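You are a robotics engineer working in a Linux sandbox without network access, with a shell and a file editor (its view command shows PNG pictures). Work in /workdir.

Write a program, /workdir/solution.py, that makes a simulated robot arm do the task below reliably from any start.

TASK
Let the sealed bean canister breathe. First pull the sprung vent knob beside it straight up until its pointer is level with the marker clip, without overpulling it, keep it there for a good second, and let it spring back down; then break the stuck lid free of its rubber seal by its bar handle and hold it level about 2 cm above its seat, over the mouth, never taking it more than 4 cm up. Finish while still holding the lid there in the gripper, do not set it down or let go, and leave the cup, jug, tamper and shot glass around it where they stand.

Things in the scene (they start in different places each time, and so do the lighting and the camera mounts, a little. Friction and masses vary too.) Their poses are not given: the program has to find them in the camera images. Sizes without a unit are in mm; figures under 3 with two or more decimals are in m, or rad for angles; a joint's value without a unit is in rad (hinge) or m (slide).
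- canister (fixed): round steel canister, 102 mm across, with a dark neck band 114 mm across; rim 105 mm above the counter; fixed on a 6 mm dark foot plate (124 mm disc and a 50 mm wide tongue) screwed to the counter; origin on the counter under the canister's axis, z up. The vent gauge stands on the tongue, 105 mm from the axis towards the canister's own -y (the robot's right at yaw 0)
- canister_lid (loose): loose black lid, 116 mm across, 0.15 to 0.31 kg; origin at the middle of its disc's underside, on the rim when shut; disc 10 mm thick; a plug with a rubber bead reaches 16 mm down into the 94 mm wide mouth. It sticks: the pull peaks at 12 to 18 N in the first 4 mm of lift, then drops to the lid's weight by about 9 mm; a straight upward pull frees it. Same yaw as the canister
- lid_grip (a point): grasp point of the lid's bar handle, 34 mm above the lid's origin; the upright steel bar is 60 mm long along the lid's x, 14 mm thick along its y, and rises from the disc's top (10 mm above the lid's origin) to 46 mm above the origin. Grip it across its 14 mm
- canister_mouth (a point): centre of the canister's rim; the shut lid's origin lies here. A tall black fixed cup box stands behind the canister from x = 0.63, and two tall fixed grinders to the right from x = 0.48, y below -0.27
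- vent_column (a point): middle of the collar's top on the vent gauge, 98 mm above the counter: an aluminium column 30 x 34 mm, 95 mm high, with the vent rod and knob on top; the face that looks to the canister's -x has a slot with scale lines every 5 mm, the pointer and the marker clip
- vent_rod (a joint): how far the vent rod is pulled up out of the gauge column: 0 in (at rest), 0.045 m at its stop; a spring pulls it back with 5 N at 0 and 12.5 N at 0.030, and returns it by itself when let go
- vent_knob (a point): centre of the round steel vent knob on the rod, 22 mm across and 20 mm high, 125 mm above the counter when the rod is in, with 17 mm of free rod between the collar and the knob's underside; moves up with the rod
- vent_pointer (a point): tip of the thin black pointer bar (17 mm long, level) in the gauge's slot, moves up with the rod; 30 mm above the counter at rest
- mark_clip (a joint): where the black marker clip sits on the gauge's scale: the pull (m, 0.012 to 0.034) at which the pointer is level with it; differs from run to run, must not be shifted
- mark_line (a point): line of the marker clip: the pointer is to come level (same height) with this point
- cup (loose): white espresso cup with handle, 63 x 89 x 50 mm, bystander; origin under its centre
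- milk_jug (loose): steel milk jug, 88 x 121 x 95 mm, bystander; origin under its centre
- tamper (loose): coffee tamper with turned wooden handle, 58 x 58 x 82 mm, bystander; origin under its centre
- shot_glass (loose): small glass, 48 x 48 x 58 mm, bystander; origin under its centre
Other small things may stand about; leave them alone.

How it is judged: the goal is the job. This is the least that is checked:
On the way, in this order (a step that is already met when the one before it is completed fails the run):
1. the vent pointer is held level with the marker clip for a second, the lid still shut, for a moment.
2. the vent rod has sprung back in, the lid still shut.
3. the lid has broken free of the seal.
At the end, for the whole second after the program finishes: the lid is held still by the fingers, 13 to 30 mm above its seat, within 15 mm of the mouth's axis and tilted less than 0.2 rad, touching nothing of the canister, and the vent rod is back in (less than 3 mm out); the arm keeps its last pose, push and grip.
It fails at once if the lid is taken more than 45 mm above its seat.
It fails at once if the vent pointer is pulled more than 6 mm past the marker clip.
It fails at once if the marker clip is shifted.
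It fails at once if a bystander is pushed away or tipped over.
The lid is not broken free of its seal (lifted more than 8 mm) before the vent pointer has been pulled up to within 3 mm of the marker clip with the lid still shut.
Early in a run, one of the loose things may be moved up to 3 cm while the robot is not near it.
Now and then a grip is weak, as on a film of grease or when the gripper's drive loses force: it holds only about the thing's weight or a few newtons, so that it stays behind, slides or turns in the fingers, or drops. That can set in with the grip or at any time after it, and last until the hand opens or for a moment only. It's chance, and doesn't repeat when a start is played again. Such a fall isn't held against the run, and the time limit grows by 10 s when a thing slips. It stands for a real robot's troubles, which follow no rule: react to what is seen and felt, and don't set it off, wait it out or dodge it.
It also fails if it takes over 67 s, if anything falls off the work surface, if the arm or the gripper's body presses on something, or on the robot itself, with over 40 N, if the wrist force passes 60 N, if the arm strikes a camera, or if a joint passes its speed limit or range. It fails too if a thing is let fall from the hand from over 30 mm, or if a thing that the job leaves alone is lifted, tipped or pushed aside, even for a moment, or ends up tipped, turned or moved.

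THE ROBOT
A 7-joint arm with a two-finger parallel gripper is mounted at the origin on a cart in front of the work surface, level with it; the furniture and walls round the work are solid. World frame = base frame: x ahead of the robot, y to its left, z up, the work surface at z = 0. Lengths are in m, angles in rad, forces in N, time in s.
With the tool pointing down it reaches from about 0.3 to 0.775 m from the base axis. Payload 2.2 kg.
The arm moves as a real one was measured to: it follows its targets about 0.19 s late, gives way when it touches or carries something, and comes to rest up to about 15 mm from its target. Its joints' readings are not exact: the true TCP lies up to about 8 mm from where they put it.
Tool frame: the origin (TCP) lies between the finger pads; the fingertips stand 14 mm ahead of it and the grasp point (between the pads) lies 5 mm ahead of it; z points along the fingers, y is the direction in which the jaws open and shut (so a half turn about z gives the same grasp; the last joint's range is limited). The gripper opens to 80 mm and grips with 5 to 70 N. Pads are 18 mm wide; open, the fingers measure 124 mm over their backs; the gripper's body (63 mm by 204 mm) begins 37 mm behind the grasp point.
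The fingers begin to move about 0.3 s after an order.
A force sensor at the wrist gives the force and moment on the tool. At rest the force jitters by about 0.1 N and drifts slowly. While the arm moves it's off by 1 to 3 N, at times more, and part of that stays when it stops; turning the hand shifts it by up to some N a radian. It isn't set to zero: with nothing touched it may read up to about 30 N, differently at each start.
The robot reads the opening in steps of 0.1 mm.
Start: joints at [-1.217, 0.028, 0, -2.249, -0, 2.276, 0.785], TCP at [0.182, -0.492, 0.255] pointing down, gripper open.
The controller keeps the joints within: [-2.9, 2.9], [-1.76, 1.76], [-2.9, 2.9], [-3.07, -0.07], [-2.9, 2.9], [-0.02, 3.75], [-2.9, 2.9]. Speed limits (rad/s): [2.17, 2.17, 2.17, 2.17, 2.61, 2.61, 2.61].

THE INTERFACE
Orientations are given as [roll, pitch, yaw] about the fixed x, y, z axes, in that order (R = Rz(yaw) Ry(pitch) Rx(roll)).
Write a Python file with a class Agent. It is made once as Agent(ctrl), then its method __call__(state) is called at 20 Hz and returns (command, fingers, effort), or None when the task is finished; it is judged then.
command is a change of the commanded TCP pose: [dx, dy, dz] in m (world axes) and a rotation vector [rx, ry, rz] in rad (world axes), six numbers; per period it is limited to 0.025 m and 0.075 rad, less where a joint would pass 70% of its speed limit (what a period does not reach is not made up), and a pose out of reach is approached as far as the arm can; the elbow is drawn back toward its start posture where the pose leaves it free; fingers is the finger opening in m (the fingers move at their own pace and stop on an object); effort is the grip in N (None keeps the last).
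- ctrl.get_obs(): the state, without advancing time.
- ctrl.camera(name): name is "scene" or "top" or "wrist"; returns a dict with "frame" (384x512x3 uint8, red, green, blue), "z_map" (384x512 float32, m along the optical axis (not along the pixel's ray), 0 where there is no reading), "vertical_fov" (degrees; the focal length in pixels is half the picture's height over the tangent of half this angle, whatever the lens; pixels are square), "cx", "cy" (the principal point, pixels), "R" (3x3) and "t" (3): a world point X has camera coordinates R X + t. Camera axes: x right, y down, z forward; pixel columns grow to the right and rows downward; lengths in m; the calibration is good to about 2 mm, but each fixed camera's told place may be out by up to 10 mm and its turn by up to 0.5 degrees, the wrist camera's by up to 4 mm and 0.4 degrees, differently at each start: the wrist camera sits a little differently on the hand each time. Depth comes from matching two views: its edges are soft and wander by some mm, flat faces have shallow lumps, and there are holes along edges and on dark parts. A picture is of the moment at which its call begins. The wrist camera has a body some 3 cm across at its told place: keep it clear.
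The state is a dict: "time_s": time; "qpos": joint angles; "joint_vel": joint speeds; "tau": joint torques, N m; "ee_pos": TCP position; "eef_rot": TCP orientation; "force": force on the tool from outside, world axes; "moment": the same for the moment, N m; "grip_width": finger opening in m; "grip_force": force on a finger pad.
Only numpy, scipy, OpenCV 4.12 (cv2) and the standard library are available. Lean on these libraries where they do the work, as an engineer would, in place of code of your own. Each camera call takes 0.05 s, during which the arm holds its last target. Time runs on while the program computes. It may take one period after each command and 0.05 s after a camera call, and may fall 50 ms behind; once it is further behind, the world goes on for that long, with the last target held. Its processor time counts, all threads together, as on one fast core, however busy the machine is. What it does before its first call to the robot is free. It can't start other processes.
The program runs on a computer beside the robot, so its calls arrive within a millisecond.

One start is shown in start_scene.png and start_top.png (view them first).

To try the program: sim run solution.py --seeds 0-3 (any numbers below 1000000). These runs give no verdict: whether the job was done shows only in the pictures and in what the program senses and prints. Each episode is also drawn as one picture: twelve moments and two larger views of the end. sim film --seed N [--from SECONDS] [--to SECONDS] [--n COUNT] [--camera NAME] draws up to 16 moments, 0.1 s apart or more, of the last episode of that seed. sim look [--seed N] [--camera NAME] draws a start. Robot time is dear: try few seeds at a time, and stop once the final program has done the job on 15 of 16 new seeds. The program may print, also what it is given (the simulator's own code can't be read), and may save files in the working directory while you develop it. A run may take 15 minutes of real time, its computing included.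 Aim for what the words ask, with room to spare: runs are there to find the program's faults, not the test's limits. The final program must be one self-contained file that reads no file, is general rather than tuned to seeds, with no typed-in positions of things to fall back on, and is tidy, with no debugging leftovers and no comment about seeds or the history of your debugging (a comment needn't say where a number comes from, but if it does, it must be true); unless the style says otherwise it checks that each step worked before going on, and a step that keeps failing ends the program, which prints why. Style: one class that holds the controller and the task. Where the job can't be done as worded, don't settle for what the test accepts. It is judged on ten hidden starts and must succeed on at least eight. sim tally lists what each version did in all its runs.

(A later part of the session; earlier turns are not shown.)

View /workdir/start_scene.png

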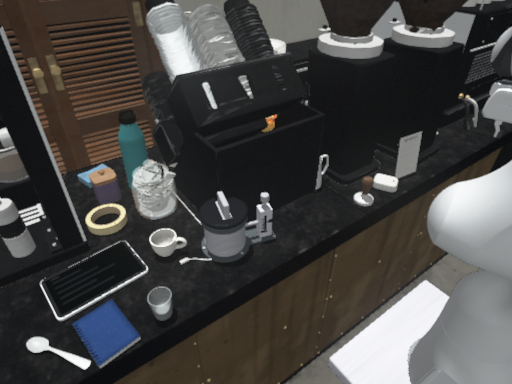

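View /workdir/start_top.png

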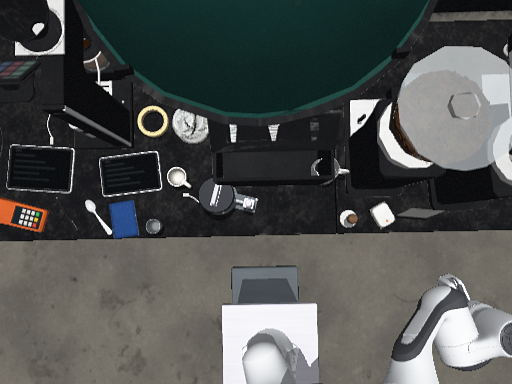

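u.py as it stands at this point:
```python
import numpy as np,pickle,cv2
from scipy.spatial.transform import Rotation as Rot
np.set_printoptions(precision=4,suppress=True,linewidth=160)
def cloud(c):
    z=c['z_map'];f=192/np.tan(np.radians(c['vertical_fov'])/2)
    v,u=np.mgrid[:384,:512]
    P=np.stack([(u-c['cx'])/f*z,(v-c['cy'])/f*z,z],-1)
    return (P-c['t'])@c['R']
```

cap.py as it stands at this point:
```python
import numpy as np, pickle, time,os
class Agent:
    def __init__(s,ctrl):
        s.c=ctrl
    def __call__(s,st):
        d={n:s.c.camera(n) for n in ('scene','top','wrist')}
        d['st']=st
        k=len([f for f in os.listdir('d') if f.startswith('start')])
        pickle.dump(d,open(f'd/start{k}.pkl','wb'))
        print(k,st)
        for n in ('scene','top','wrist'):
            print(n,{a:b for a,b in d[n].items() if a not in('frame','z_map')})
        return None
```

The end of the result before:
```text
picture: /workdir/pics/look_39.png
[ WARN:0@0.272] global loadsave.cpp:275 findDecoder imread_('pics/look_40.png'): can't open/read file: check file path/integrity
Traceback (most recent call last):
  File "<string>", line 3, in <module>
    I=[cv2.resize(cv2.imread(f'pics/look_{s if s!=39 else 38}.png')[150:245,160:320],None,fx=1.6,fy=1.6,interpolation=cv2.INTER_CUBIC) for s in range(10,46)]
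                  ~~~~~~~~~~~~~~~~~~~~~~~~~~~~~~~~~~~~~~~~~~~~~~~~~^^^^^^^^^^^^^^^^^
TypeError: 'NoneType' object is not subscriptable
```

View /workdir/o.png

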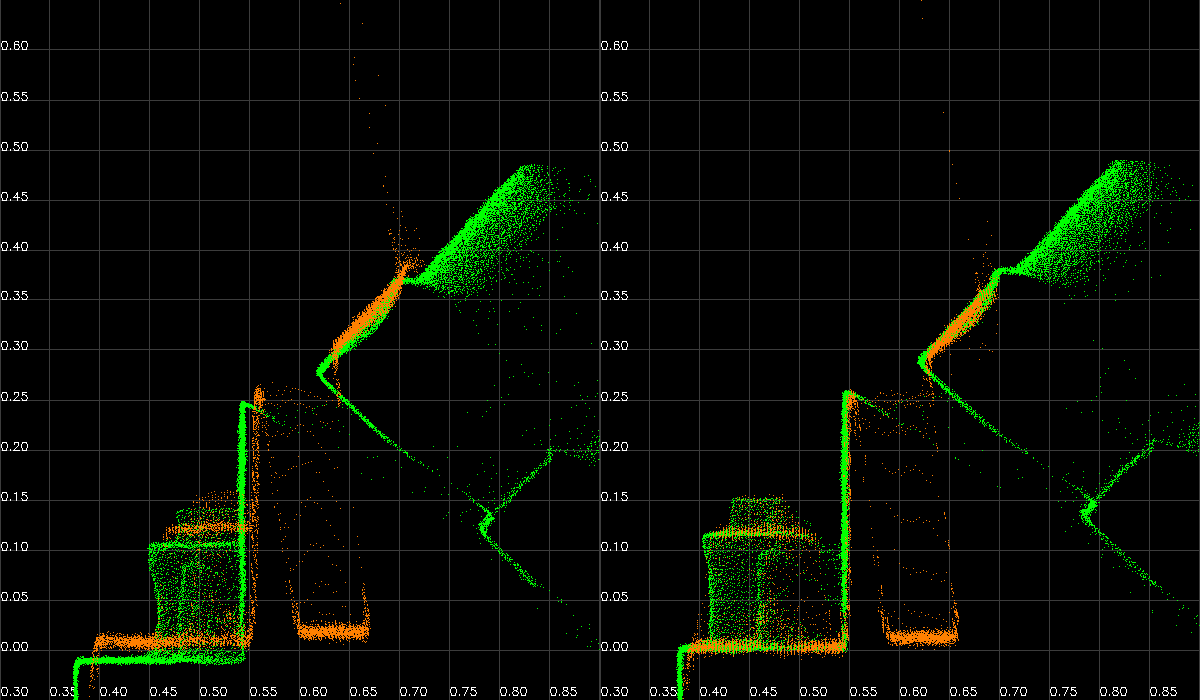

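```bash
cd /workdir; ls -lt pics | head -50; sim look --seed 40 --camera top; ls pics | wc -l; python3 -c "
import cv2,numpy as np,os,glob
F=sorted(glob.glob('pics/look_*.png'),key=lambda f:int(f[10:-4]))[2:38]
I=[cv2.resize(cv2.imread(f)[150:245,160:320],None,fx=1.6,fy=1.6,interpolation=cv2.INTER_CUBIC) for f in F]
I=[np.uint8((i/255.)**.7*255) for i in I]
for f,i in zip(F,I): cv2.putText(i,f[10:-4],(2,14),0,.5,(0,255,255))
I+=[I[0]*0]*(36-len(I))
cv2.imwrite('o.png',np.vstack([np.hstack(I[i:i+6]) for i in range(0,36,6)]))"
```

View /workdir/o.png

```text
total 11068
-rw-r--r-- 1 agent agent 290345 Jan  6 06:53 look_39.png
-rw-r--r-- 1 agent agent 293379 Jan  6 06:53 look_38.png
-rw-r--r-- 1 agent agent 292102 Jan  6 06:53 look_37.png
-rw-r--r-- 1 agent agent 291856 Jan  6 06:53 look_36.png
-rw-r--r-- 1 agent agent 286612 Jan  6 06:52 look_35.png
-rw-r--r-- 1 agent agent 283934 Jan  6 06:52 look_34.png
-rw-r--r-- 1 agent agent 290650 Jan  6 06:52 look_33.png
-rw-r--r-- 1 agent agent 290345 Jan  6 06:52 look_32.png
-rw-r--r-- 1 agent agent 285374 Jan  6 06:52 look_31.png
-rw-r--r-- 1 agent agent 292277 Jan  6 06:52 look_30.png
-rw-r--r-- 1 agent agent 290663 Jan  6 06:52 look_29.png
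-rw-r--r-- 1 agent agent 279906 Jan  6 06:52 look_28.png
-rw-r--r-- 1 agent agent 279597 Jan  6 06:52 look_27.png
-rw-r--r-- 1 agent agent 290163 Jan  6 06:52 look_26.png
-rw-r--r-- 1 agent agent 295101 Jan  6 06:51 look_25.png
-rw-r--r-- 1 agent agent 299724 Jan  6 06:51 look_24.png
-rw-r--r-- 1 agent agent 292922 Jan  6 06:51 look_23.png
-rw-r--r-- 1 agent agent 290872 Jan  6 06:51 look_22.png
-rw-r--r-- 1 agent agent 298224 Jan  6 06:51 look_21.png
-rw-r--r-- 1 agent agent 296880 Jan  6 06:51 look_20.png
-rw-r--r-- 1 agent agent 287411 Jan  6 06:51 look_19.png
-rw-r--r-- 1 agent agent 283556 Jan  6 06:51 look_18.png
-rw-r--r-- 1 agent agent 295087 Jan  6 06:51 look_17.png
-rw-r--r-- 1 agent agent 290675 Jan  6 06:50 look_16.png
-rw-r--r-- 1 agent agent 292465 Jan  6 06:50 look_15.png
-rw-r--r-- 1 agent agent 288855 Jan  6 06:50 look_14.png
-rw-r--r-- 1 agent agent 284529 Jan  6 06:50 look_13.png
-rw-r--r-- 1 agent agent 289222 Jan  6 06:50 look_12.png
-rw-r--r-- 1 agent agent 292105 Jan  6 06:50 look_11.png
-rw-r--r-- 1 agent agent 284324 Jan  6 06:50 look_10.png
-rw-r--r-- 1 agent agent 296600 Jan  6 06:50 look_9.png
-rw-r--r-- 1 agent agent 284667 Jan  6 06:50 look_8.png
-rw-r--r-- 1 agent agent 292797 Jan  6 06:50 look_7.png
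-rw-r--r-- 1 agent agent 281316 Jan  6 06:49 look_6.png
-rw-r--r-- 1 agent agent 295285 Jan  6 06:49 look_5.png
-rw-r--r-- 1 agent agent 294274 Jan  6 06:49 look_4.png
-rw-r--r-- 1 agent agent 288128 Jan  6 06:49 look_3.png
-rw-r--r-- 1 agent agent 240027 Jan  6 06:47 look_2.png
-rw-r--r-- 1 agent agent 279193 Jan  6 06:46 look_1.png
picture: /workdir/pics/look_40.png
40
```

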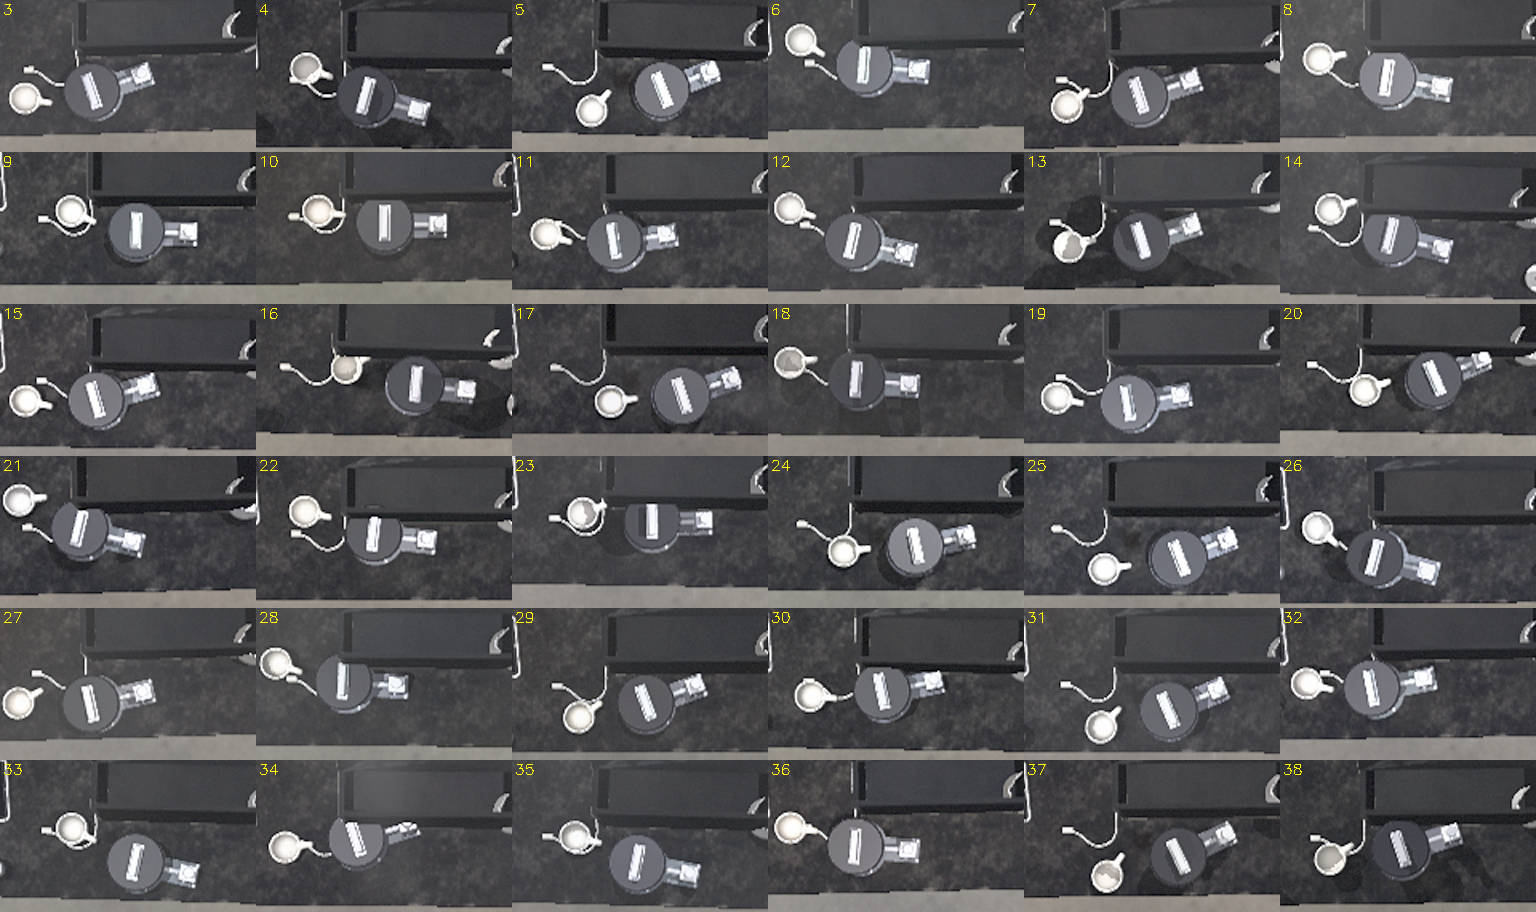

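```bash
cd /workdir; cat > per.py <<'E'
import cv2
import numpy as np
from scipy.optimize import least_squares
from scipy.spatial.transform import Rotation

def rot_z(a):
    return Rotation.from_euler("z", a).as_matrix()
def focal(shot):
    return shot["z_map"].shape[0] / 2 / np.tan(np.radians(shot["vertical_fov"]) / 2)
def cloud(shot, step=1):
    v, u = np.mgrid[0:384:step, 0:512:step]
    z = shot["z_map"][::step, ::step]
    f = focal(shot)
    p = np.stack([(u - shot["cx"]) * z / f, (v - shot["cy"]) * z / f, z], -1)[z > 0]
    return (p - shot["t"]) @ shot["R"]
def project(shot, p):
    c = p @ shot["R"].T + shot["t"]
    return c[..., :2] / c[..., 2:] * focal(shot) + (shot["cx"], shot["cy"])
def box(p, centre, half):
    q = np.abs(p - centre) - half
    return np.linalg.norm(np.maximum(q, 0), axis=1) + np.minimum(q.max(1), 0)
def cyl(p, y, r, z0, z1):
    q = np.c_[np.hypot(p[:, 0], p[:, 1] - y) - r, np.abs(p[:, 2] - (z0 + z1) / 2) - (z1 - z0) / 2]
    return np.linalg.norm(np.maximum(q, 0), axis=1) + np.minimum(q.max(1), 0)
def model(p):
    return np.min([cyl(p,0,.051,0,.105),cyl(p,0,.058,.095,.115),box(p,(0,0,.128),(.03,.007,.023)),
       box(p,(0,-.105,.0475),(.015,.017,.0475)),cyl(p,-.105,.011,.115,.135)],0)
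def fit(pts,pose,gates,f=model,n=1500):
    for g in gates:
        loc=(pts-pose[:3])@rot_z(pose[3])
        m=(abs(f(loc))<g)&(loc[:,2]>.02)
        P=pts[m];P=P[::len(P)//n+1]
        r=least_squares(lambda x:f((P-x[:3])@rot_z(x[3])),pose,loss='cauchy',f_scale=g/4,x_scale=[1,1,1,10],max_nfev=12)
        pose=r.x
    return pose,m.sum(),np.median(abs(r.fun))
def coarse(shot):
    p=cloud(shot)
    p=p[(p[:,0]>.36)&(p[:,0]<.72)&(abs(p[:,1])<.36)&(p[:,2]>-.04)&(p[:,2]<.3)]
    z0=np.median(p[p[:,2]<.04,2])
    cell=.004
    H=np.zeros((90,180),np.float32)
    ij=((p[:,:2]-(.36,-.36))/cell).astype(int)
    np.maximum.at(H,tuple(ij.T),p[:,2]-z0)
    layers=np.dstack([abs(H-.115)<.01,abs(H-.145)<.012,(H>.08)&(H<.145)]).astype(np.float32)
    R=33
    layers=cv2.copyMakeBorder(layers,R,R,R,R,cv2.BORDER_CONSTANT)
    g=np.stack(np.mgrid[-R:R+1,-R:R+1],-1)*cell
    best=(0,)
    for yaw in np.arange(-1.2,1.21,.1):
        x,y=np.moveaxis(g@rot_z(yaw)[:2,:2],-1,0)
        bar=(abs(x)<.03)&(abs(y)<.008)
        T=np.dstack([(np.hypot(x,y)<.058)&~bar,2*bar,2*(np.hypot(x,y+.105)<.017)]).astype(np.float32)
        s=cv2.matchTemplate(layers,T,cv2.TM_CCORR)/T.sum()
        i,j=np.unravel_index(s.argmax(),s.shape)
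        if s[i,j]>best[0]:best=(s[i,j],np.array([.36+(i+.5)*cell,-.36+(j+.5)*cell,z0,yaw]))
    p=p[np.linalg.norm(p[:,:2]-best[1][:2],axis=1)<.15]
    return best,fit(p,best[1],(.012,.006))
E
cat > a3.py <<'E'
from u import *
import per,time
for k in range(8):
    d=pickle.load(open(f'd/start{k}.pkl','rb'))
    for n in('scene','top'):
        t=time.time();print(k,n,per.coarse(d[n]),round(time.time()-t,2))
E
python3 a3.py | sed 's/np.float[0-9]*//g;s/np.int64//;s/array//g'
```

```text
0 scene (((0.7159904), ([ 0.502 ,  0.134 , -0.0099,  0.3   ])), (([ 0.5071,  0.1334, -0.0096,  0.3029]), (2677), (0.000994314465673836))) 0.99
0 top (((0.7291169), ([ 0.494 ,  0.15  , -0.0099,  0.3   ])), (([ 0.4903,  0.1458, -0.0112,  0.3624]), (995), (0.0022609739630280387))) 0.96
1 scene (((0.6389549), ([ 0.506 ,  0.006 , -0.0088, -0.1   ])), (([ 0.5073,  0.0055, -0.0102, -0.1066]), (2334), (0.0013130003984009597))) 0.8
1 top (((0.6888361), ([ 0.522 , -0.002 ,  0.0103, -0.1   ])), (([ 0.5229,  0.0011,  0.0071, -0.1264]), (926), (0.002086253332412129))) 0.71
2 scene (((0.67814726), ([0.458 , 0.042 , 0.0018, 0.1   ])), (([0.4605, 0.0384, 0.001 , 0.1432]), (2375), (0.0011011913242002097))) 0.73
2 top (((0.7565321), ([0.466 , 0.026 , 0.0049, 0.1   ])), (([0.4696, 0.0249, 0.0027, 0.098 ]), (989), (0.0022121585607299196))) 0.73
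3 scene (((0.7232779), ([0.474 , 0.102 , 0.0008, 0.4   ])), (([ 0.4749,  0.1   , -0.0002,  0.3997]), (2563), (0.001129288624856394))) 0.7
3 top (((0.7648456), ([0.49  , 0.106 , 0.0053, 0.4   ])), (([0.4827, 0.1037, 0.0028, 0.4575]), (1072), (0.002074931302731689))) 0.73
4 scene (((0.677381), ([ 0.506 ,  0.09  ,  0.0037, -0.2   ])), (([ 0.5122,  0.0874,  0.003 , -0.2298]), (2493), (0.0012072573718037508))) 0.71
4 top (((0.6420048), ([ 0.514 ,  0.086 , -0.0075, -0.3   ])), (([ 0.515 ,  0.0865, -0.0084, -0.2901]), (880), (0.002020158581253431))) 0.71
5 scene (((0.7185273), ([ 0.51 ,  0.142,  0.003, -0.1  ])), (([ 0.5108,  0.1414,  0.0011, -0.0623]), (2743), (0.00107061691629241))) 0.71
5 top (((0.6983373), ([ 0.51  ,  0.138 , -0.0025, -0.1   ])), (([ 0.5048,  0.1389, -0.0044, -0.0582]), (935), (0.002133210405836146))) 0.69
6 scene (((0.7137767), ([0.462 , 0.126 , 0.0052, 0.4   ])), (([0.4601, 0.1221, 0.0043, 0.4484]), (2489), (0.001027584262088284))) 0.72
6 top (((0.75178146), ([0.458 , 0.118 , 0.0096, 0.4   ])), (([0.4582, 0.1172, 0.0065, 0.4117]), (1008), (0.0020744591568974758))) 0.75
7 scene (((0.7874109), ([ 0.486,  0.158, -0.004, -0.1  ])), (([ 0.4876,  0.1573, -0.0054, -0.1065]), (2868), (0.0009285080187606421))) 0.71
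7 top (((0.74940616), ([ 0.498 ,  0.154 , -0.0027, -0.1   ])), (([ 0.4972,  0.1542, -0.0055, -0.0618]), (991), (0.0021326914900563973))) 0.72
```

```bash
cd /workdir; cat > kin.py <<'E'
from u import *
from scipy.optimize import least_squares
A=[0,0,0,.0825,-.0825,0,.088];D=[.333,0,.316,0,.384,0,0];AL=np.array([0,-1,1,1,-1,1,1])*np.pi/2
def fk(q,all=False):
    T=np.eye(4);o=[]
    for a,d,al,t in zip(A,D,AL,q):
        ca,sa,c,s=np.cos(al),np.sin(al),np.cos(t),np.sin(t)
        T=T@np.array([[c,-s,0,a],[s*ca,c*ca,-sa,-d*sa],[s*sa,c*sa,ca,d*ca],[0,0,0,1]]);o.append(T[:3,3])
    E=np.eye(4);E[:3,:3]=Rot.from_euler('z',-np.pi/4).as_matrix();E[2,3]=.107+.1034
    return o if all else T@E
def ik(p,R,q3=0):
    def f(q):
        T=fk(q);return np.r_[T[:3,3]-p,Rot.from_matrix(T[:3,:3]@R.T).as_rotvec()*.3,(q[2]-q3)*.1]
    return least_squares(f,[0,0,0,-2.4,0,2.6,-2.3]).x
def hand(yaw,tilt): return Rot.from_euler('yz',[-tilt,yaw]).as_matrix()@np.diag([-1,1,-1])
if __name__=='__main__':
    print(fk([-1.2171,.0268,.0015,-2.248,0,2.2765,.785]))
    for tilt in(.3,.45,.6,.75):
      for p,yaw in(((.45,0,.14),.5),((.45,.15,.14),.5),((.52,0,.14),.5),((.45,.15,.14),-.35),((.42,0,.125),-.35),((.38,0,.17),0),((.5,-.1,.125),.3)):
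        q=ik(np.array(p),hand(yaw,tilt));print(tilt,p,yaw,q,fk(q,1)[5])
E
python3 kin.py
```

```text
[[ 0.3481 -0.9374  0.0006  0.1827]
 [-0.9374 -0.3481 -0.0016 -0.4926]
 [ 0.0017 -0.     -1.      0.2508]
 [ 0.      0.      0.      1.    ]]
0.3 (0.45, 0, 0.14) 0.5 [ 0.0661  0.0338  0.     -2.686   0.7035  2.9483 -3.4672] [0.3249 0.0215 0.3295]
0.3 (0.45, 0.15, 0.14) 0.5 [ 0.3719  0.086   0.     -2.6606  0.3708  3.0372 -2.8476] [0.3105 0.1211 0.3181]
0.3 (0.52, 0, 0.14) 0.5 [ 0.0339  0.1835 -0.     -2.475   0.564   2.8905 -3.3539] [0.39   0.0132 0.3269]
0.3 (0.45, 0.15, 0.14) -0.35 [ 0.2862  0.0873  0.     -2.5922 -0.6891  2.8618 -1.0719] [0.3403 0.1002 0.3337]
0.3 (0.42, 0, 0.125) -0.35 [-0.127   0.0287  0.     -2.7645 -0.8686  3.0559 -1.276 ] [ 0.2978 -0.038   0.3137]
0.3 (0.38, 0, 0.17) 0 [ 0.     -0.2596 -0.     -2.971  -0.      3.0113 -2.3562] [0.2338 0.     0.345 ]
0.3 (0.5, -0.1, 0.125) 0.3 [-0.1475  0.2048  0.     -2.4958  0.6538  2.9298 -3.4291] [ 0.3794 -0.0564  0.3136]
0.45 (0.45, 0, 0.14) 0.5 [-0.3151  0.2512  0.     -2.3953 -2.0521  3.5068 -1.0383] [ 0.3931 -0.1282  0.3199]
0.45 (0.45, 0.15, 0.14) 0.5 [ 0.054   0.1896  0.0026 -2.5582 -1.4014  3.332  -1.3595] [0.3635 0.0206 0.3048]
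0.45 (0.52, 0, 0.14) 0.5 [ 0.0808  0.1938  0.     -2.4542  1.1616  2.9474 -3.8924] [0.3951 0.032  0.3281]
0.45 (0.45, 0.15, 0.14) -0.35 [ 0.2667  0.0931 -0.     -2.5723 -1.2012  2.8684 -0.5997] [0.3481 0.0951 0.3365]
0.45 (0.42, 0, 0.125) -0.35 [ 0.3309  0.148   0.     -2.741   1.2137  3.4382 -2.9248] [0.2876 0.0988 0.2822]
0.45 (0.38, 0, 0.17) 0 [ 0.     -0.2258 -0.     -3.046   0.      3.2702 -2.3562] [0.2092 0.     0.3212]
0.45 (0.5, -0.1, 0.125) 0.3 [-0.4456  0.4226  0.     -2.1244 -2.253   3.5316 -0.7584] [ 0.4406 -0.2105  0.3155]
0.6 (0.45, 0, 0.14) 0.5 [-0.3755  0.2368  0.     -2.6602 -1.2354  3.6186 -1.9394] [ 0.3045 -0.1201  0.2682]
0.6 (0.45, 0.15, 0.14) 0.5 [ 0.1632  0.194   0.     -2.7654 -0.4622  3.5733 -2.2126] [0.2887 0.0475 0.2645]
0.6 (0.52, 0, 0.14) 0.5 [-0.3279  0.3768 -0.     -2.3462 -1.5382  3.5707 -1.5533] [ 0.4018 -0.1367  0.2791]
0.6 (0.45, 0.15, 0.14) -0.35 [ 0.7103  0.3475 -0.     -2.4139  1.6722  3.6597 -3.0689] [0.3065 0.2636 0.2761]
0.6 (0.42, 0, 0.125) -0.35 [ 0.2895  0.2003  0.     -2.8698  0.7089  3.6857 -2.4386] [0.2429 0.0724 0.2491]
0.6 (0.38, 0, 0.17) 0 [ 0.     -0.135  -0.     -3.0981  0.      3.5632 -2.3562] [0.1886 0.     0.294 ]
0.6 (0.5, -0.1, 0.125) 0.3 [-0.5266  0.3867  0.     -2.4286 -1.3395  3.5825 -1.7709] [ 0.343  -0.1994  0.2572]
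0.75 (0.45, 0, 0.14) 0.5 [-0.3778  0.3099 -0.     -2.7366 -0.964   3.834  -2.2415] [ 0.2728 -0.1083  0.2344]
0.75 (0.45, 0.15, 0.14) 0.5 [ 0.1774  0.2876 -0.     -2.7966 -0.3439  3.8373 -2.3278] [0.2689 0.0482 0.234 ]
0.75 (0.52, 0, 0.14) 0.5 [-0.3325  0.4103  0.     -2.4887 -1.0799  3.7502 -2.0401] [ 0.3535 -0.1221  0.2369]
0.75 (0.45, 0.15, 0.14) -0.35 [ 0.7444  0.3946  0.     -2.5218  1.3415  3.8129 -2.6808] [0.2676 0.2465 0.2371]
0.75 (0.42, 0, 0.125) -0.35 [ 0.29    0.3158  0.     -2.8934  0.6     3.9466 -2.3002] [0.2232 0.0666 0.2191]
0.75 (0.38, 0, 0.17) 0 [ 0.      0.0169  0.     -3.1198 -0.      3.8867 -2.3562] [0.1722 0.     0.264 ]
0.75 (0.5, -0.1, 0.125) 0.3 [-0.5255  0.4378 -0.     -2.5295 -0.9905  3.7838 -2.1418] [ 0.3084 -0.1789  0.2203]
```

```bash
cd /workdir; cat per.py > base.py; cat >> base.py <<'E'
import pickle,os
DOWN=Rotation.from_matrix(np.diag([-1.,1,-1]))
def hand(yaw,tilt,spin=0): return Rotation.from_euler('zyz',[spin,-tilt,yaw])*DOWN
class Base:
    def __init__(s,ctrl):
        s.c=ctrl;s.st=ctrl.get_obs();s.p=s.st['ee_pos'].copy();s.r=Rotation.from_euler('xyz',s.st['eef_rot'])
        s.w=.08;s.e=40;s.g=s.run();s.log=[];s.shots=[];s.tag=''
    def __call__(s,st):
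        s.st=st
        o=next(s.g,None)
        s.log.append(dict(st,cp=s.p.copy(),cr=s.r.as_quat(),tag=s.tag))
        if o is None: pickle.dump((s.log,s.shots),open('d/%s_%d_%d.pkl'%(s.name,s.P[0]*1e3,s.P[1]*1e3),'wb'));print('%s_%d_%d'%(s.name,s.P[0]*1e3,s.P[1]*1e3))
        return o
    def snap(s,tag,cam='wrist'):
        st=s.c.get_obs();c=s.c.camera(cam);c['st']=st;c['tag']=tag;s.shots.append(c);return c
    def step(s,p=None,r=None):
        p=s.p if p is None else p;r=s.r if r is None else r
        c=np.r_[p-s.p,(r*s.r.inv()).as_rotvec()];s.p=np.array(p);s.r=r
        return c,s.w,s.e
    def wait(s,t):
        for _ in range(round(t*20)): yield s.step()
    def move(s,p,r,T):
        p0,r0=s.p,s.r;rv=(r*r0.inv()).as_rotvec();n=round(T*20)
        for i in range(1,n+1):
            a=(1-np.cos(np.pi*i/n))/2
            yield s.step(p0+a*(p-p0),Rotation.from_rotvec(a*rv)*r0)
    def rep(s,t):
        np.set_printoptions(precision=4,suppress=True,linewidth=200)
        print(t,round(s.st['time_s'],2),'q',s.st['qpos'].round(2),'err',(s.st['ee_pos']-s.p)*1e3,(Rotation.from_euler('xyz',s.st['eef_rot'])*s.r.inv()).as_rotvec(),'F',s.st['force'].round(1))
    def swing(s,goal,tilt):
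        b0=np.arctan2(s.p[1],s.p[0]);b1=np.arctan2(goal[1],goal[0])
        a0=np.array([b0,np.hypot(*s.p[:2]),s.p[2],0,s.st['eef_rot'][2]-b0-np.pi]);a1=np.array([b1,np.hypot(*goal[:2]),goal[2],tilt,0])
        n=100
        for i in range(1,n+1):
            u=i/n;a=(1-np.cos(np.pi*u))/2
            b,rad,z,t,sp=a0+(a1-a0)*np.array([a,min(1,a*2),a,a*a,a])
            z+=.05*np.sin(np.pi*a)
            yield s.step(np.array([rad*np.cos(b),rad*np.sin(b),z]),hand(b,t,sp))
E
cat base.py > e1.py; cat >> e1.py <<'E'
class Agent(Base):
    name='e1'
    def run(s):
        s.P=P=coarse(s.c.camera('scene'))[1][0];P[2]=0;print(P)
        k=P[:3]+rot_z(P[3])@(0,-.105,.125)
        goal=k+(-.02,0,.08);goal[0]=np.clip(goal[0],.42,.47)
        yield from s.swing(goal,.55)
        yield from s.wait(.6);s.rep('swing');s.snap('a')
        yield from s.move(s.p,hand(P[3]+.15,.55),2)
        yield from s.wait(.6);s.rep('yaw');s.snap('b');s.snap('bs','scene')
        yield from s.move(k+(-.015,0,.05),s.r,1)
        yield from s.wait(.6);s.rep('low');s.snap('c')
        yield from s.wait(1);s.rep('low');s.snap('d')
E
sim run e1.py --seeds 41,11 2>&1 | tail -40
```

```text
seed 41: ran (12.62 s, 0.22 s of it while the program computed)
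  peaks (forces smoothed over 0.04 s; joint_speed as a share of its limit): {'wrist_N': 0.42, 'joint_speed': 0.69}
  printed:
    [0.51431199 0.13007645 0.         0.30309275]
    swing 5.87 q [ 0.06 -0.07  0.02 -2.79  0.03  3.26 -2.36] err [1.5755 0.916  0.365 ] [ 0.0106  0.0131 -0.0186] F [-3.5  2.9  9.9]
    yaw 8.52 q [ 1.28 -0.25 -1.34 -2.79 -0.21  3.23 -2.69] err [-0.5092 -1.2815 -0.8651] [-0.0174 -0.0142 -0.0302] F [-3.9  3.4  9.7]
    low 10.22 q [ 2.07 -0.29 -2.09 -2.6  -0.11  3.23 -2.78] err [-4.5825 -0.3146  2.8296] [-0.0124  0.0021 -0.024 ] F [-4.1  3.2  9.6]
    low 11.27 q [ 2.07 -0.29 -2.09 -2.6  -0.11  3.23 -2.78] err [-4.5855 -0.3059  2.8283] [-0.0124  0.0021 -0.0239] F [-4.   3.2  9.6]
    e1_514_130
seed 11: ran (12.67 s, 0.28 s of it while the program computed)
  peaks (forces smoothed over 0.04 s; joint_speed as a share of its limit): {'wrist_N': 0.29, 'joint_speed': 0.44}
  printed:
    [ 0.47990436  0.11551112  0.         -0.25708243]
    swing 5.92 q [-0.01 -0.17  0.02 -2.91 -0.1   3.28 -2.26] err [ 1.7332 -0.0821  0.1709] [ 0.0089  0.0124 -0.0198] F [-12.8   8.8  -8.3]
    yaw 8.57 q [-0.45 -0.17  0.55 -2.91  0.1   3.29 -2.26] err [ 0.1497  1.6653 -6.335 ] [0.0034 0.0178 0.0154] F [-12.7   9.3  -8.4]
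    low 10.28 q [-0.94 -0.04  1.14 -2.87  0.48  3.4  -2.54] err [-2.1625 -0.0308 -2.0255] [ 0.0042  0.0118 -0.0062] F [-12.6   9.5  -8.1]
    low 11.32 q [-0.72 -0.03  0.94 -2.87  0.57  3.4  -2.61] err [-2.4065  0.7525 -1.364 ] [ 0.0065  0.0108 -0.0044] F [-12.6   9.5  -8.4]
    e1_479_115
seed 11 drawn, picture: /workdir/pics/film_10_11.png
seed 41 drawn, picture: /workdir/pics/film_10_41.png
2 run
```

```bash
cd /workdir; cat > show.py <<'E'
from u import *
import sys
I=[]
for n in sys.argv[2:]:
    log,sh=pickle.load(open(f'd/{n}.pkl','rb'))
    for c in sh:
        if c['tag'] in sys.argv[1].split(','):
            i=c['frame'][...,::-1].copy();cv2.putText(i,c['tag'],(2,14),0,.5,(0,255,255));I.append(i)
while len(I)%3:I.append(I[0]*0)
cv2.imwrite('o.png',np.vstack([np.hstack(I[i:i+3]) for i in range(0,len(I),3)]))
E
python3 show.py a,b,c e1_514_130 e1_479_115
```

View /workdir/o.png

View /workdir/pics/film_10_41.png

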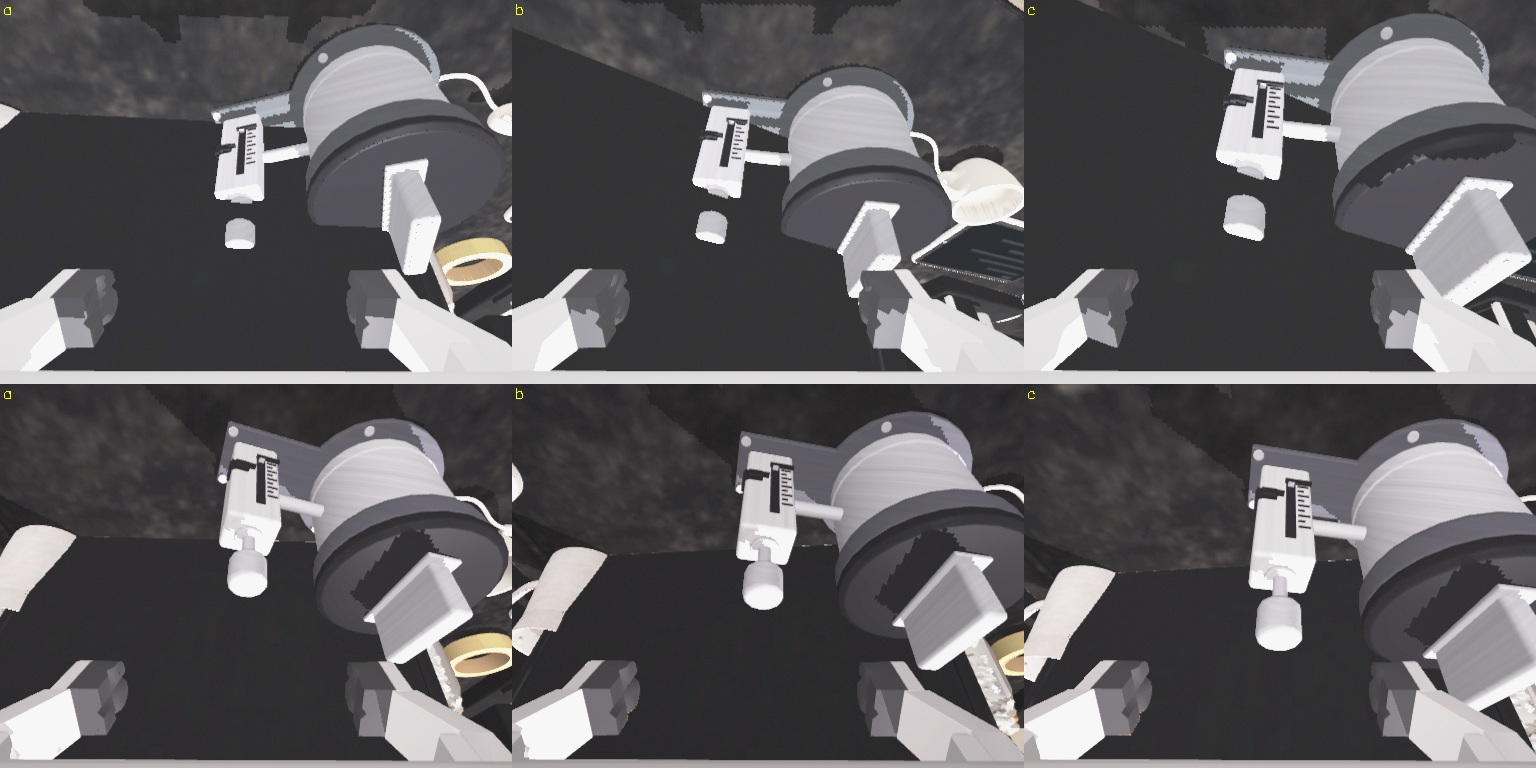

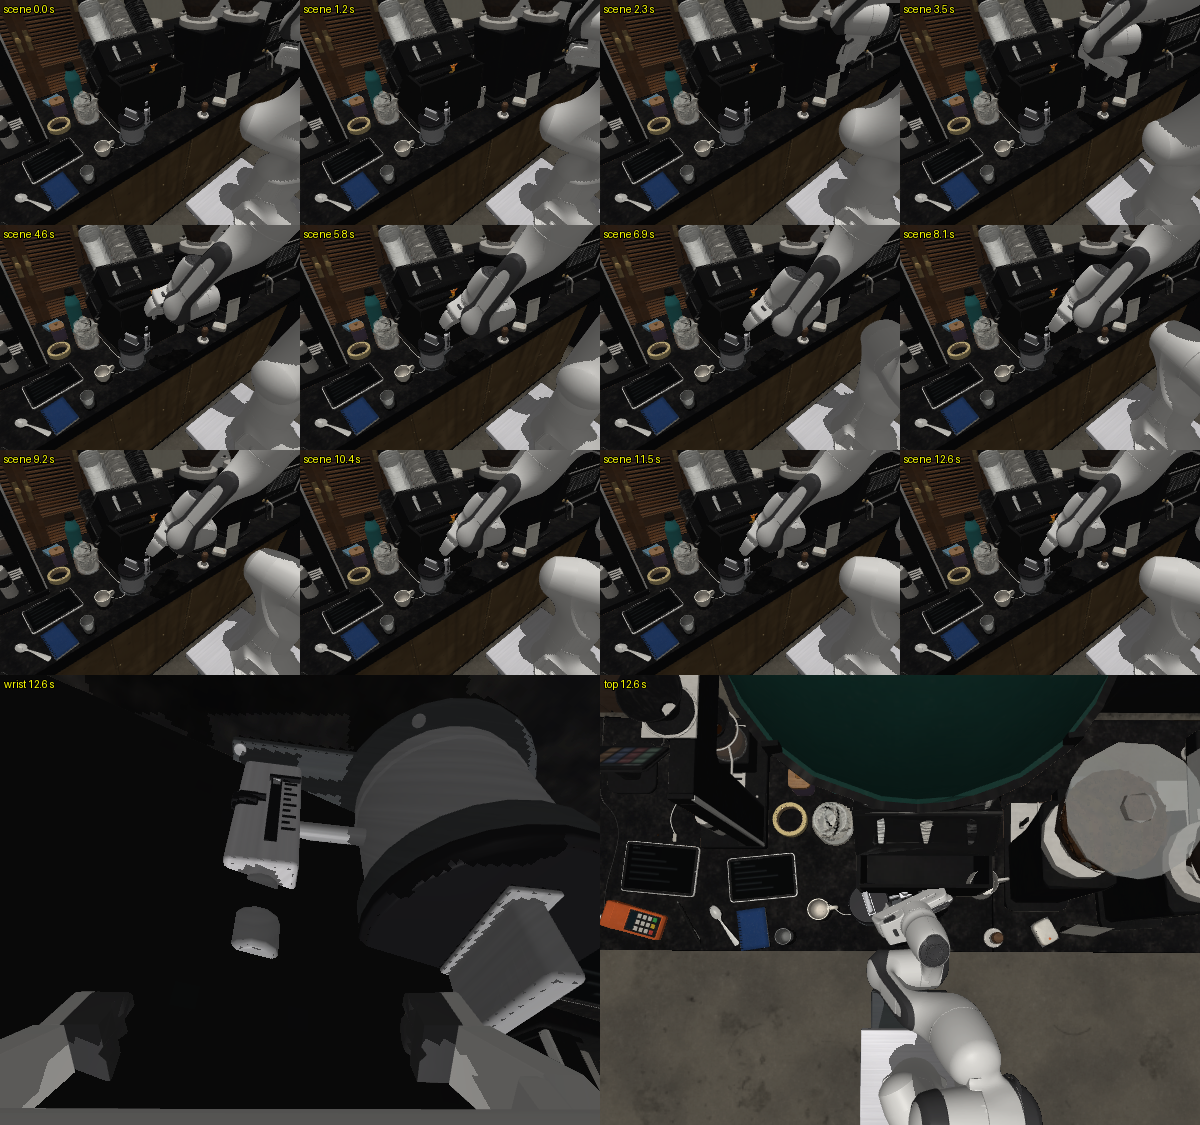

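```bash
cd /workdir; cat > a4.py <<'E'
from u import *
import per
I=[];J=[]
for n in('e1_514_130','e1_479_115'):
    log,sh=pickle.load(open(f'd/{n}.pkl','rb'))
    P=np.array([.5143,.130,0,.303]) if '514' in n else np.array([.48,.1155,0,-.257])
    for c in sh:
        if c['tag'] not in 'abc':continue
        p=per.cloud(c,2);p=p[np.linalg.norm(p[:,:2]-P[:2],axis=1)<.15]
        if '514' in n:p=p[p[:,0]<.54]
        Q,m,r=per.fit(p,P,(.015,.008,.004));print(n,c['tag'],Q,m,r)
        z,y=np.mgrid[.145:0:-.0002,-.08:-.13:-.0002]
        uv=per.project(c,np.stack([y*0-.015,y,z],-1)@per.rot_z(Q[3]).T+Q[:3]).astype(np.float32)
        im=cv2.remap(c['frame'][...,::-1],uv,None,cv2.INTER_CUBIC)
        for zz in range(0,145,10):cv2.putText(im,'-%d'%zz,(0,(145-zz)*5+4),0,.4,(0,255,255))
        I.append(im)
        if c['tag']=='c':
            u,v=per.project(c,np.array([-.015,-.105,.06])@per.rot_z(Q[3]).T+Q[:3]).astype(int)
            J.append(cv2.resize(c['frame'][v-55:v+65,u-50:u+50,::-1],None,fx=7,fy=7,interpolation=0))
cv2.imwrite('o.png',np.hstack(I));cv2.imwrite('o2.png',np.hstack(J))
E
python3 a4.py
```

View /workdir/o.png

View /workdir/o2.png

```text
e1_514_130 a [0.5197 0.1324 0.0051 0.3033] 7673 0.00044718855951606656
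e1_514_130 b [0.5191 0.1301 0.0043 0.3022] 6044 0.000450326408454986
e1_514_130 c [0.5195 0.13   0.0047 0.3033] 10498 0.0004243543219190262
e1_479_115 a [ 0.4934  0.1194  0.0045 -0.2753] 8931 0.000575381770363502
e1_479_115 b [ 0.494   0.1195  0.0048 -0.274 ] 9753 0.0005410545524393694
e1_479_115 c [ 0.4946  0.1196  0.005  -0.2731] 11259 0.0005657298370896121
```

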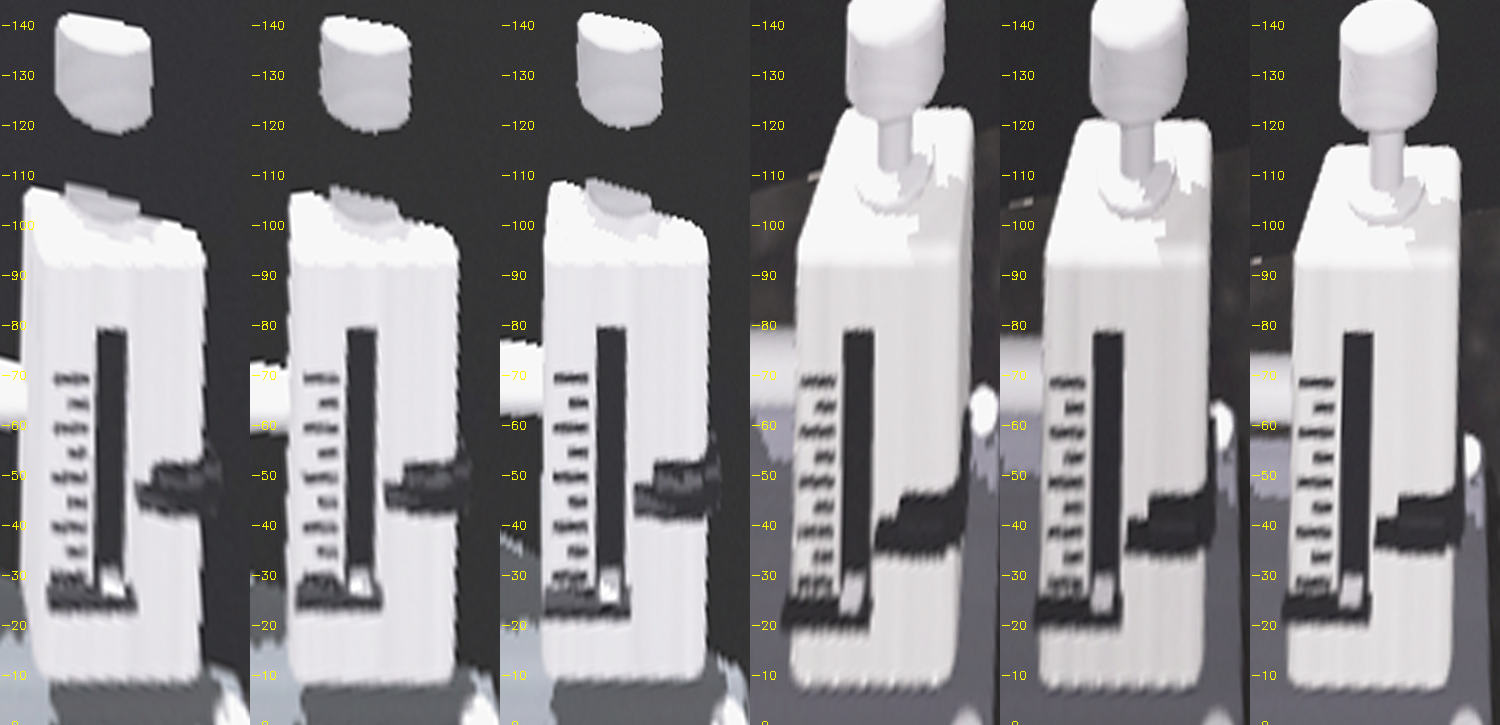

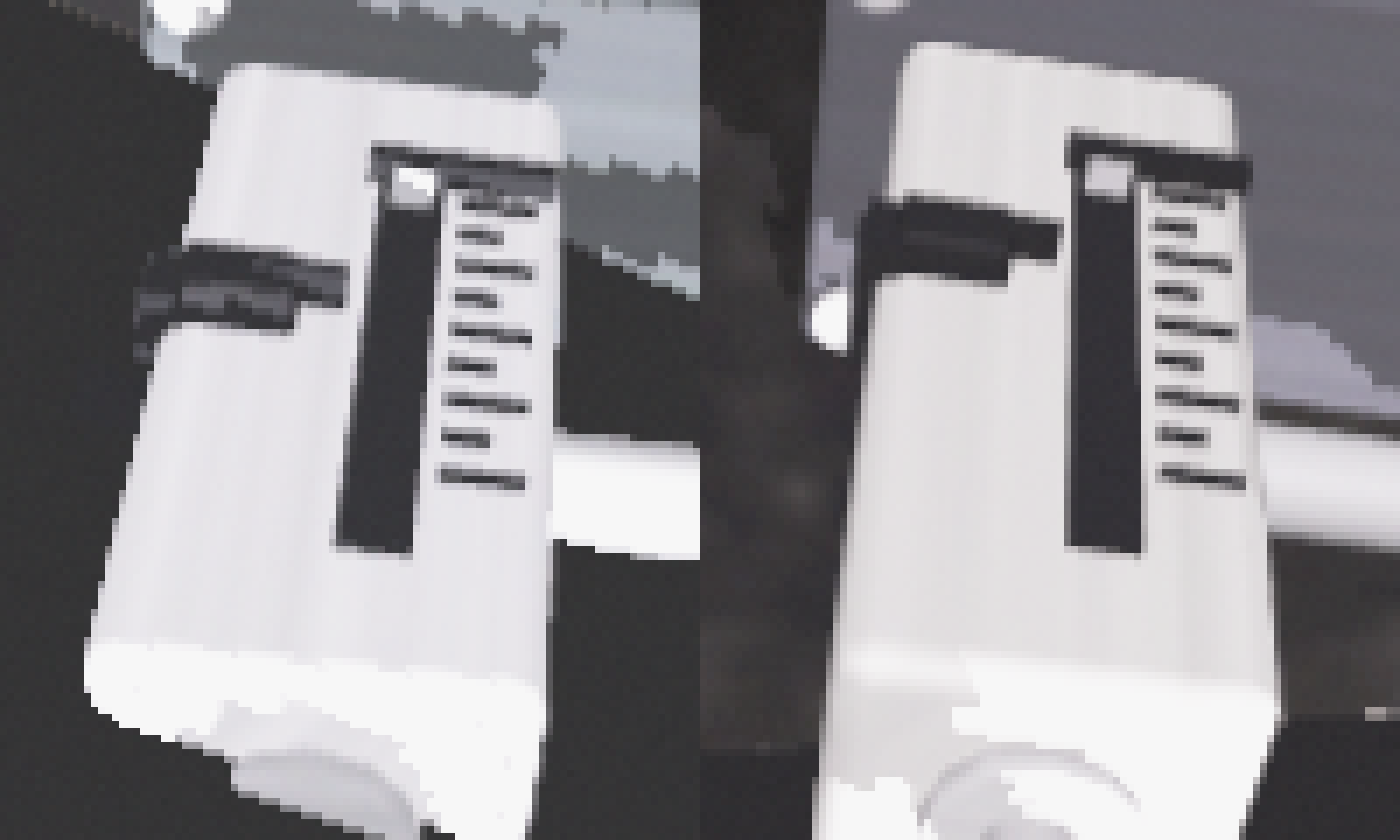

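```bash
cd /workdir; cat > a5.py <<'E'
from u import *
import per
I=[]
for k in range(8):
    d=pickle.load(open(f'd/start{k}.pkl','rb'));st=d['st']
    Rt=Rot.from_euler('xyz',st['eef_rot']).as_matrix()
    p=(per.cloud(d['wrist'])-st['ee_pos'])@Rt
    p=p[p[:,2]<.03]*1e3
    if k<3:
      row=[]
      for a,b,sg in((1,2,1),(0,2,1),(1,0,1)):
        im=np.zeros((400,750 if a==1 else 400,3),np.uint8);W=im.shape[1]
        for g in range(-70,80,10):
            cv2.line(im,(W//2+g*5,0),(W//2+g*5,400),(60,60,60) if g else (0,0,160));cv2.line(im,(0,250+g*5),(W,250+g*5),(60,60,60) if g else (0,0,160))
        i=(250+p[:,b]*5).astype(int);j=(W//2+p[:,a]*5).astype(int);m=(i>=0)&(i<400)&(j>=0)&(j<W);im[i[m],j[m]]=(0,255,0);row.append(im)
      I.append(np.hstack(row))
    o=[]
    for s in(1,-1):
        q=p[(p[:,1]*s>25)&(p[:,2]>-25)]
        o+=[len(q),*np.median(q,0),np.percentile(q[:,2],98),np.percentile(q[:,1]*s,5),np.percentile(q[:,0],90)]
    print(np.array(o).round(1))
cv2.imwrite('o.png',np.vstack(I))
E
python3 a5.py
```

View /workdir/o.png

```text
[7970.     3.8   48.4   -8.2   10.1   37.8    7.9 7783.     0.5  -51.5   -5.8   10.6   42.5    6.7]
[8183.     2.4   51.6   -8.    10.6   40.8    6.3 8171.     0.2  -49.3   -5.4   12.2   39.5    5.6]
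[8197.     5.4   50.9   -8.9    9.    40.5    9.6 8207.     2.9  -48.7   -7.3    9.7   39.5    8.8]
[8363.     3.    52.6   -8.7    9.3   41.9    7.2 8395.     0.6  -48.    -7.4    9.8   38.4    6.2]
[8007.     7.2   51.5   -5.5   13.7   40.6   10.4 7603.     3.8  -49.4   -2.6   14.    39.9    8.8]
[8154.     8.4   52.    -6.5   12.5   41.4   12.1 7723.     6.3  -48.2   -3.7   13.    38.9   11.3]
[8372.     4.5   51.9   -9.6    8.1   41.7    9.2 8553.     2.4  -47.9   -8.4    8.3   38.5    8.4]
[8115.     5.3   49.8   -8.3    9.7   39.4    9.4 7943.     1.9  -50.4   -5.8   10.7   41.2    8. ]
```

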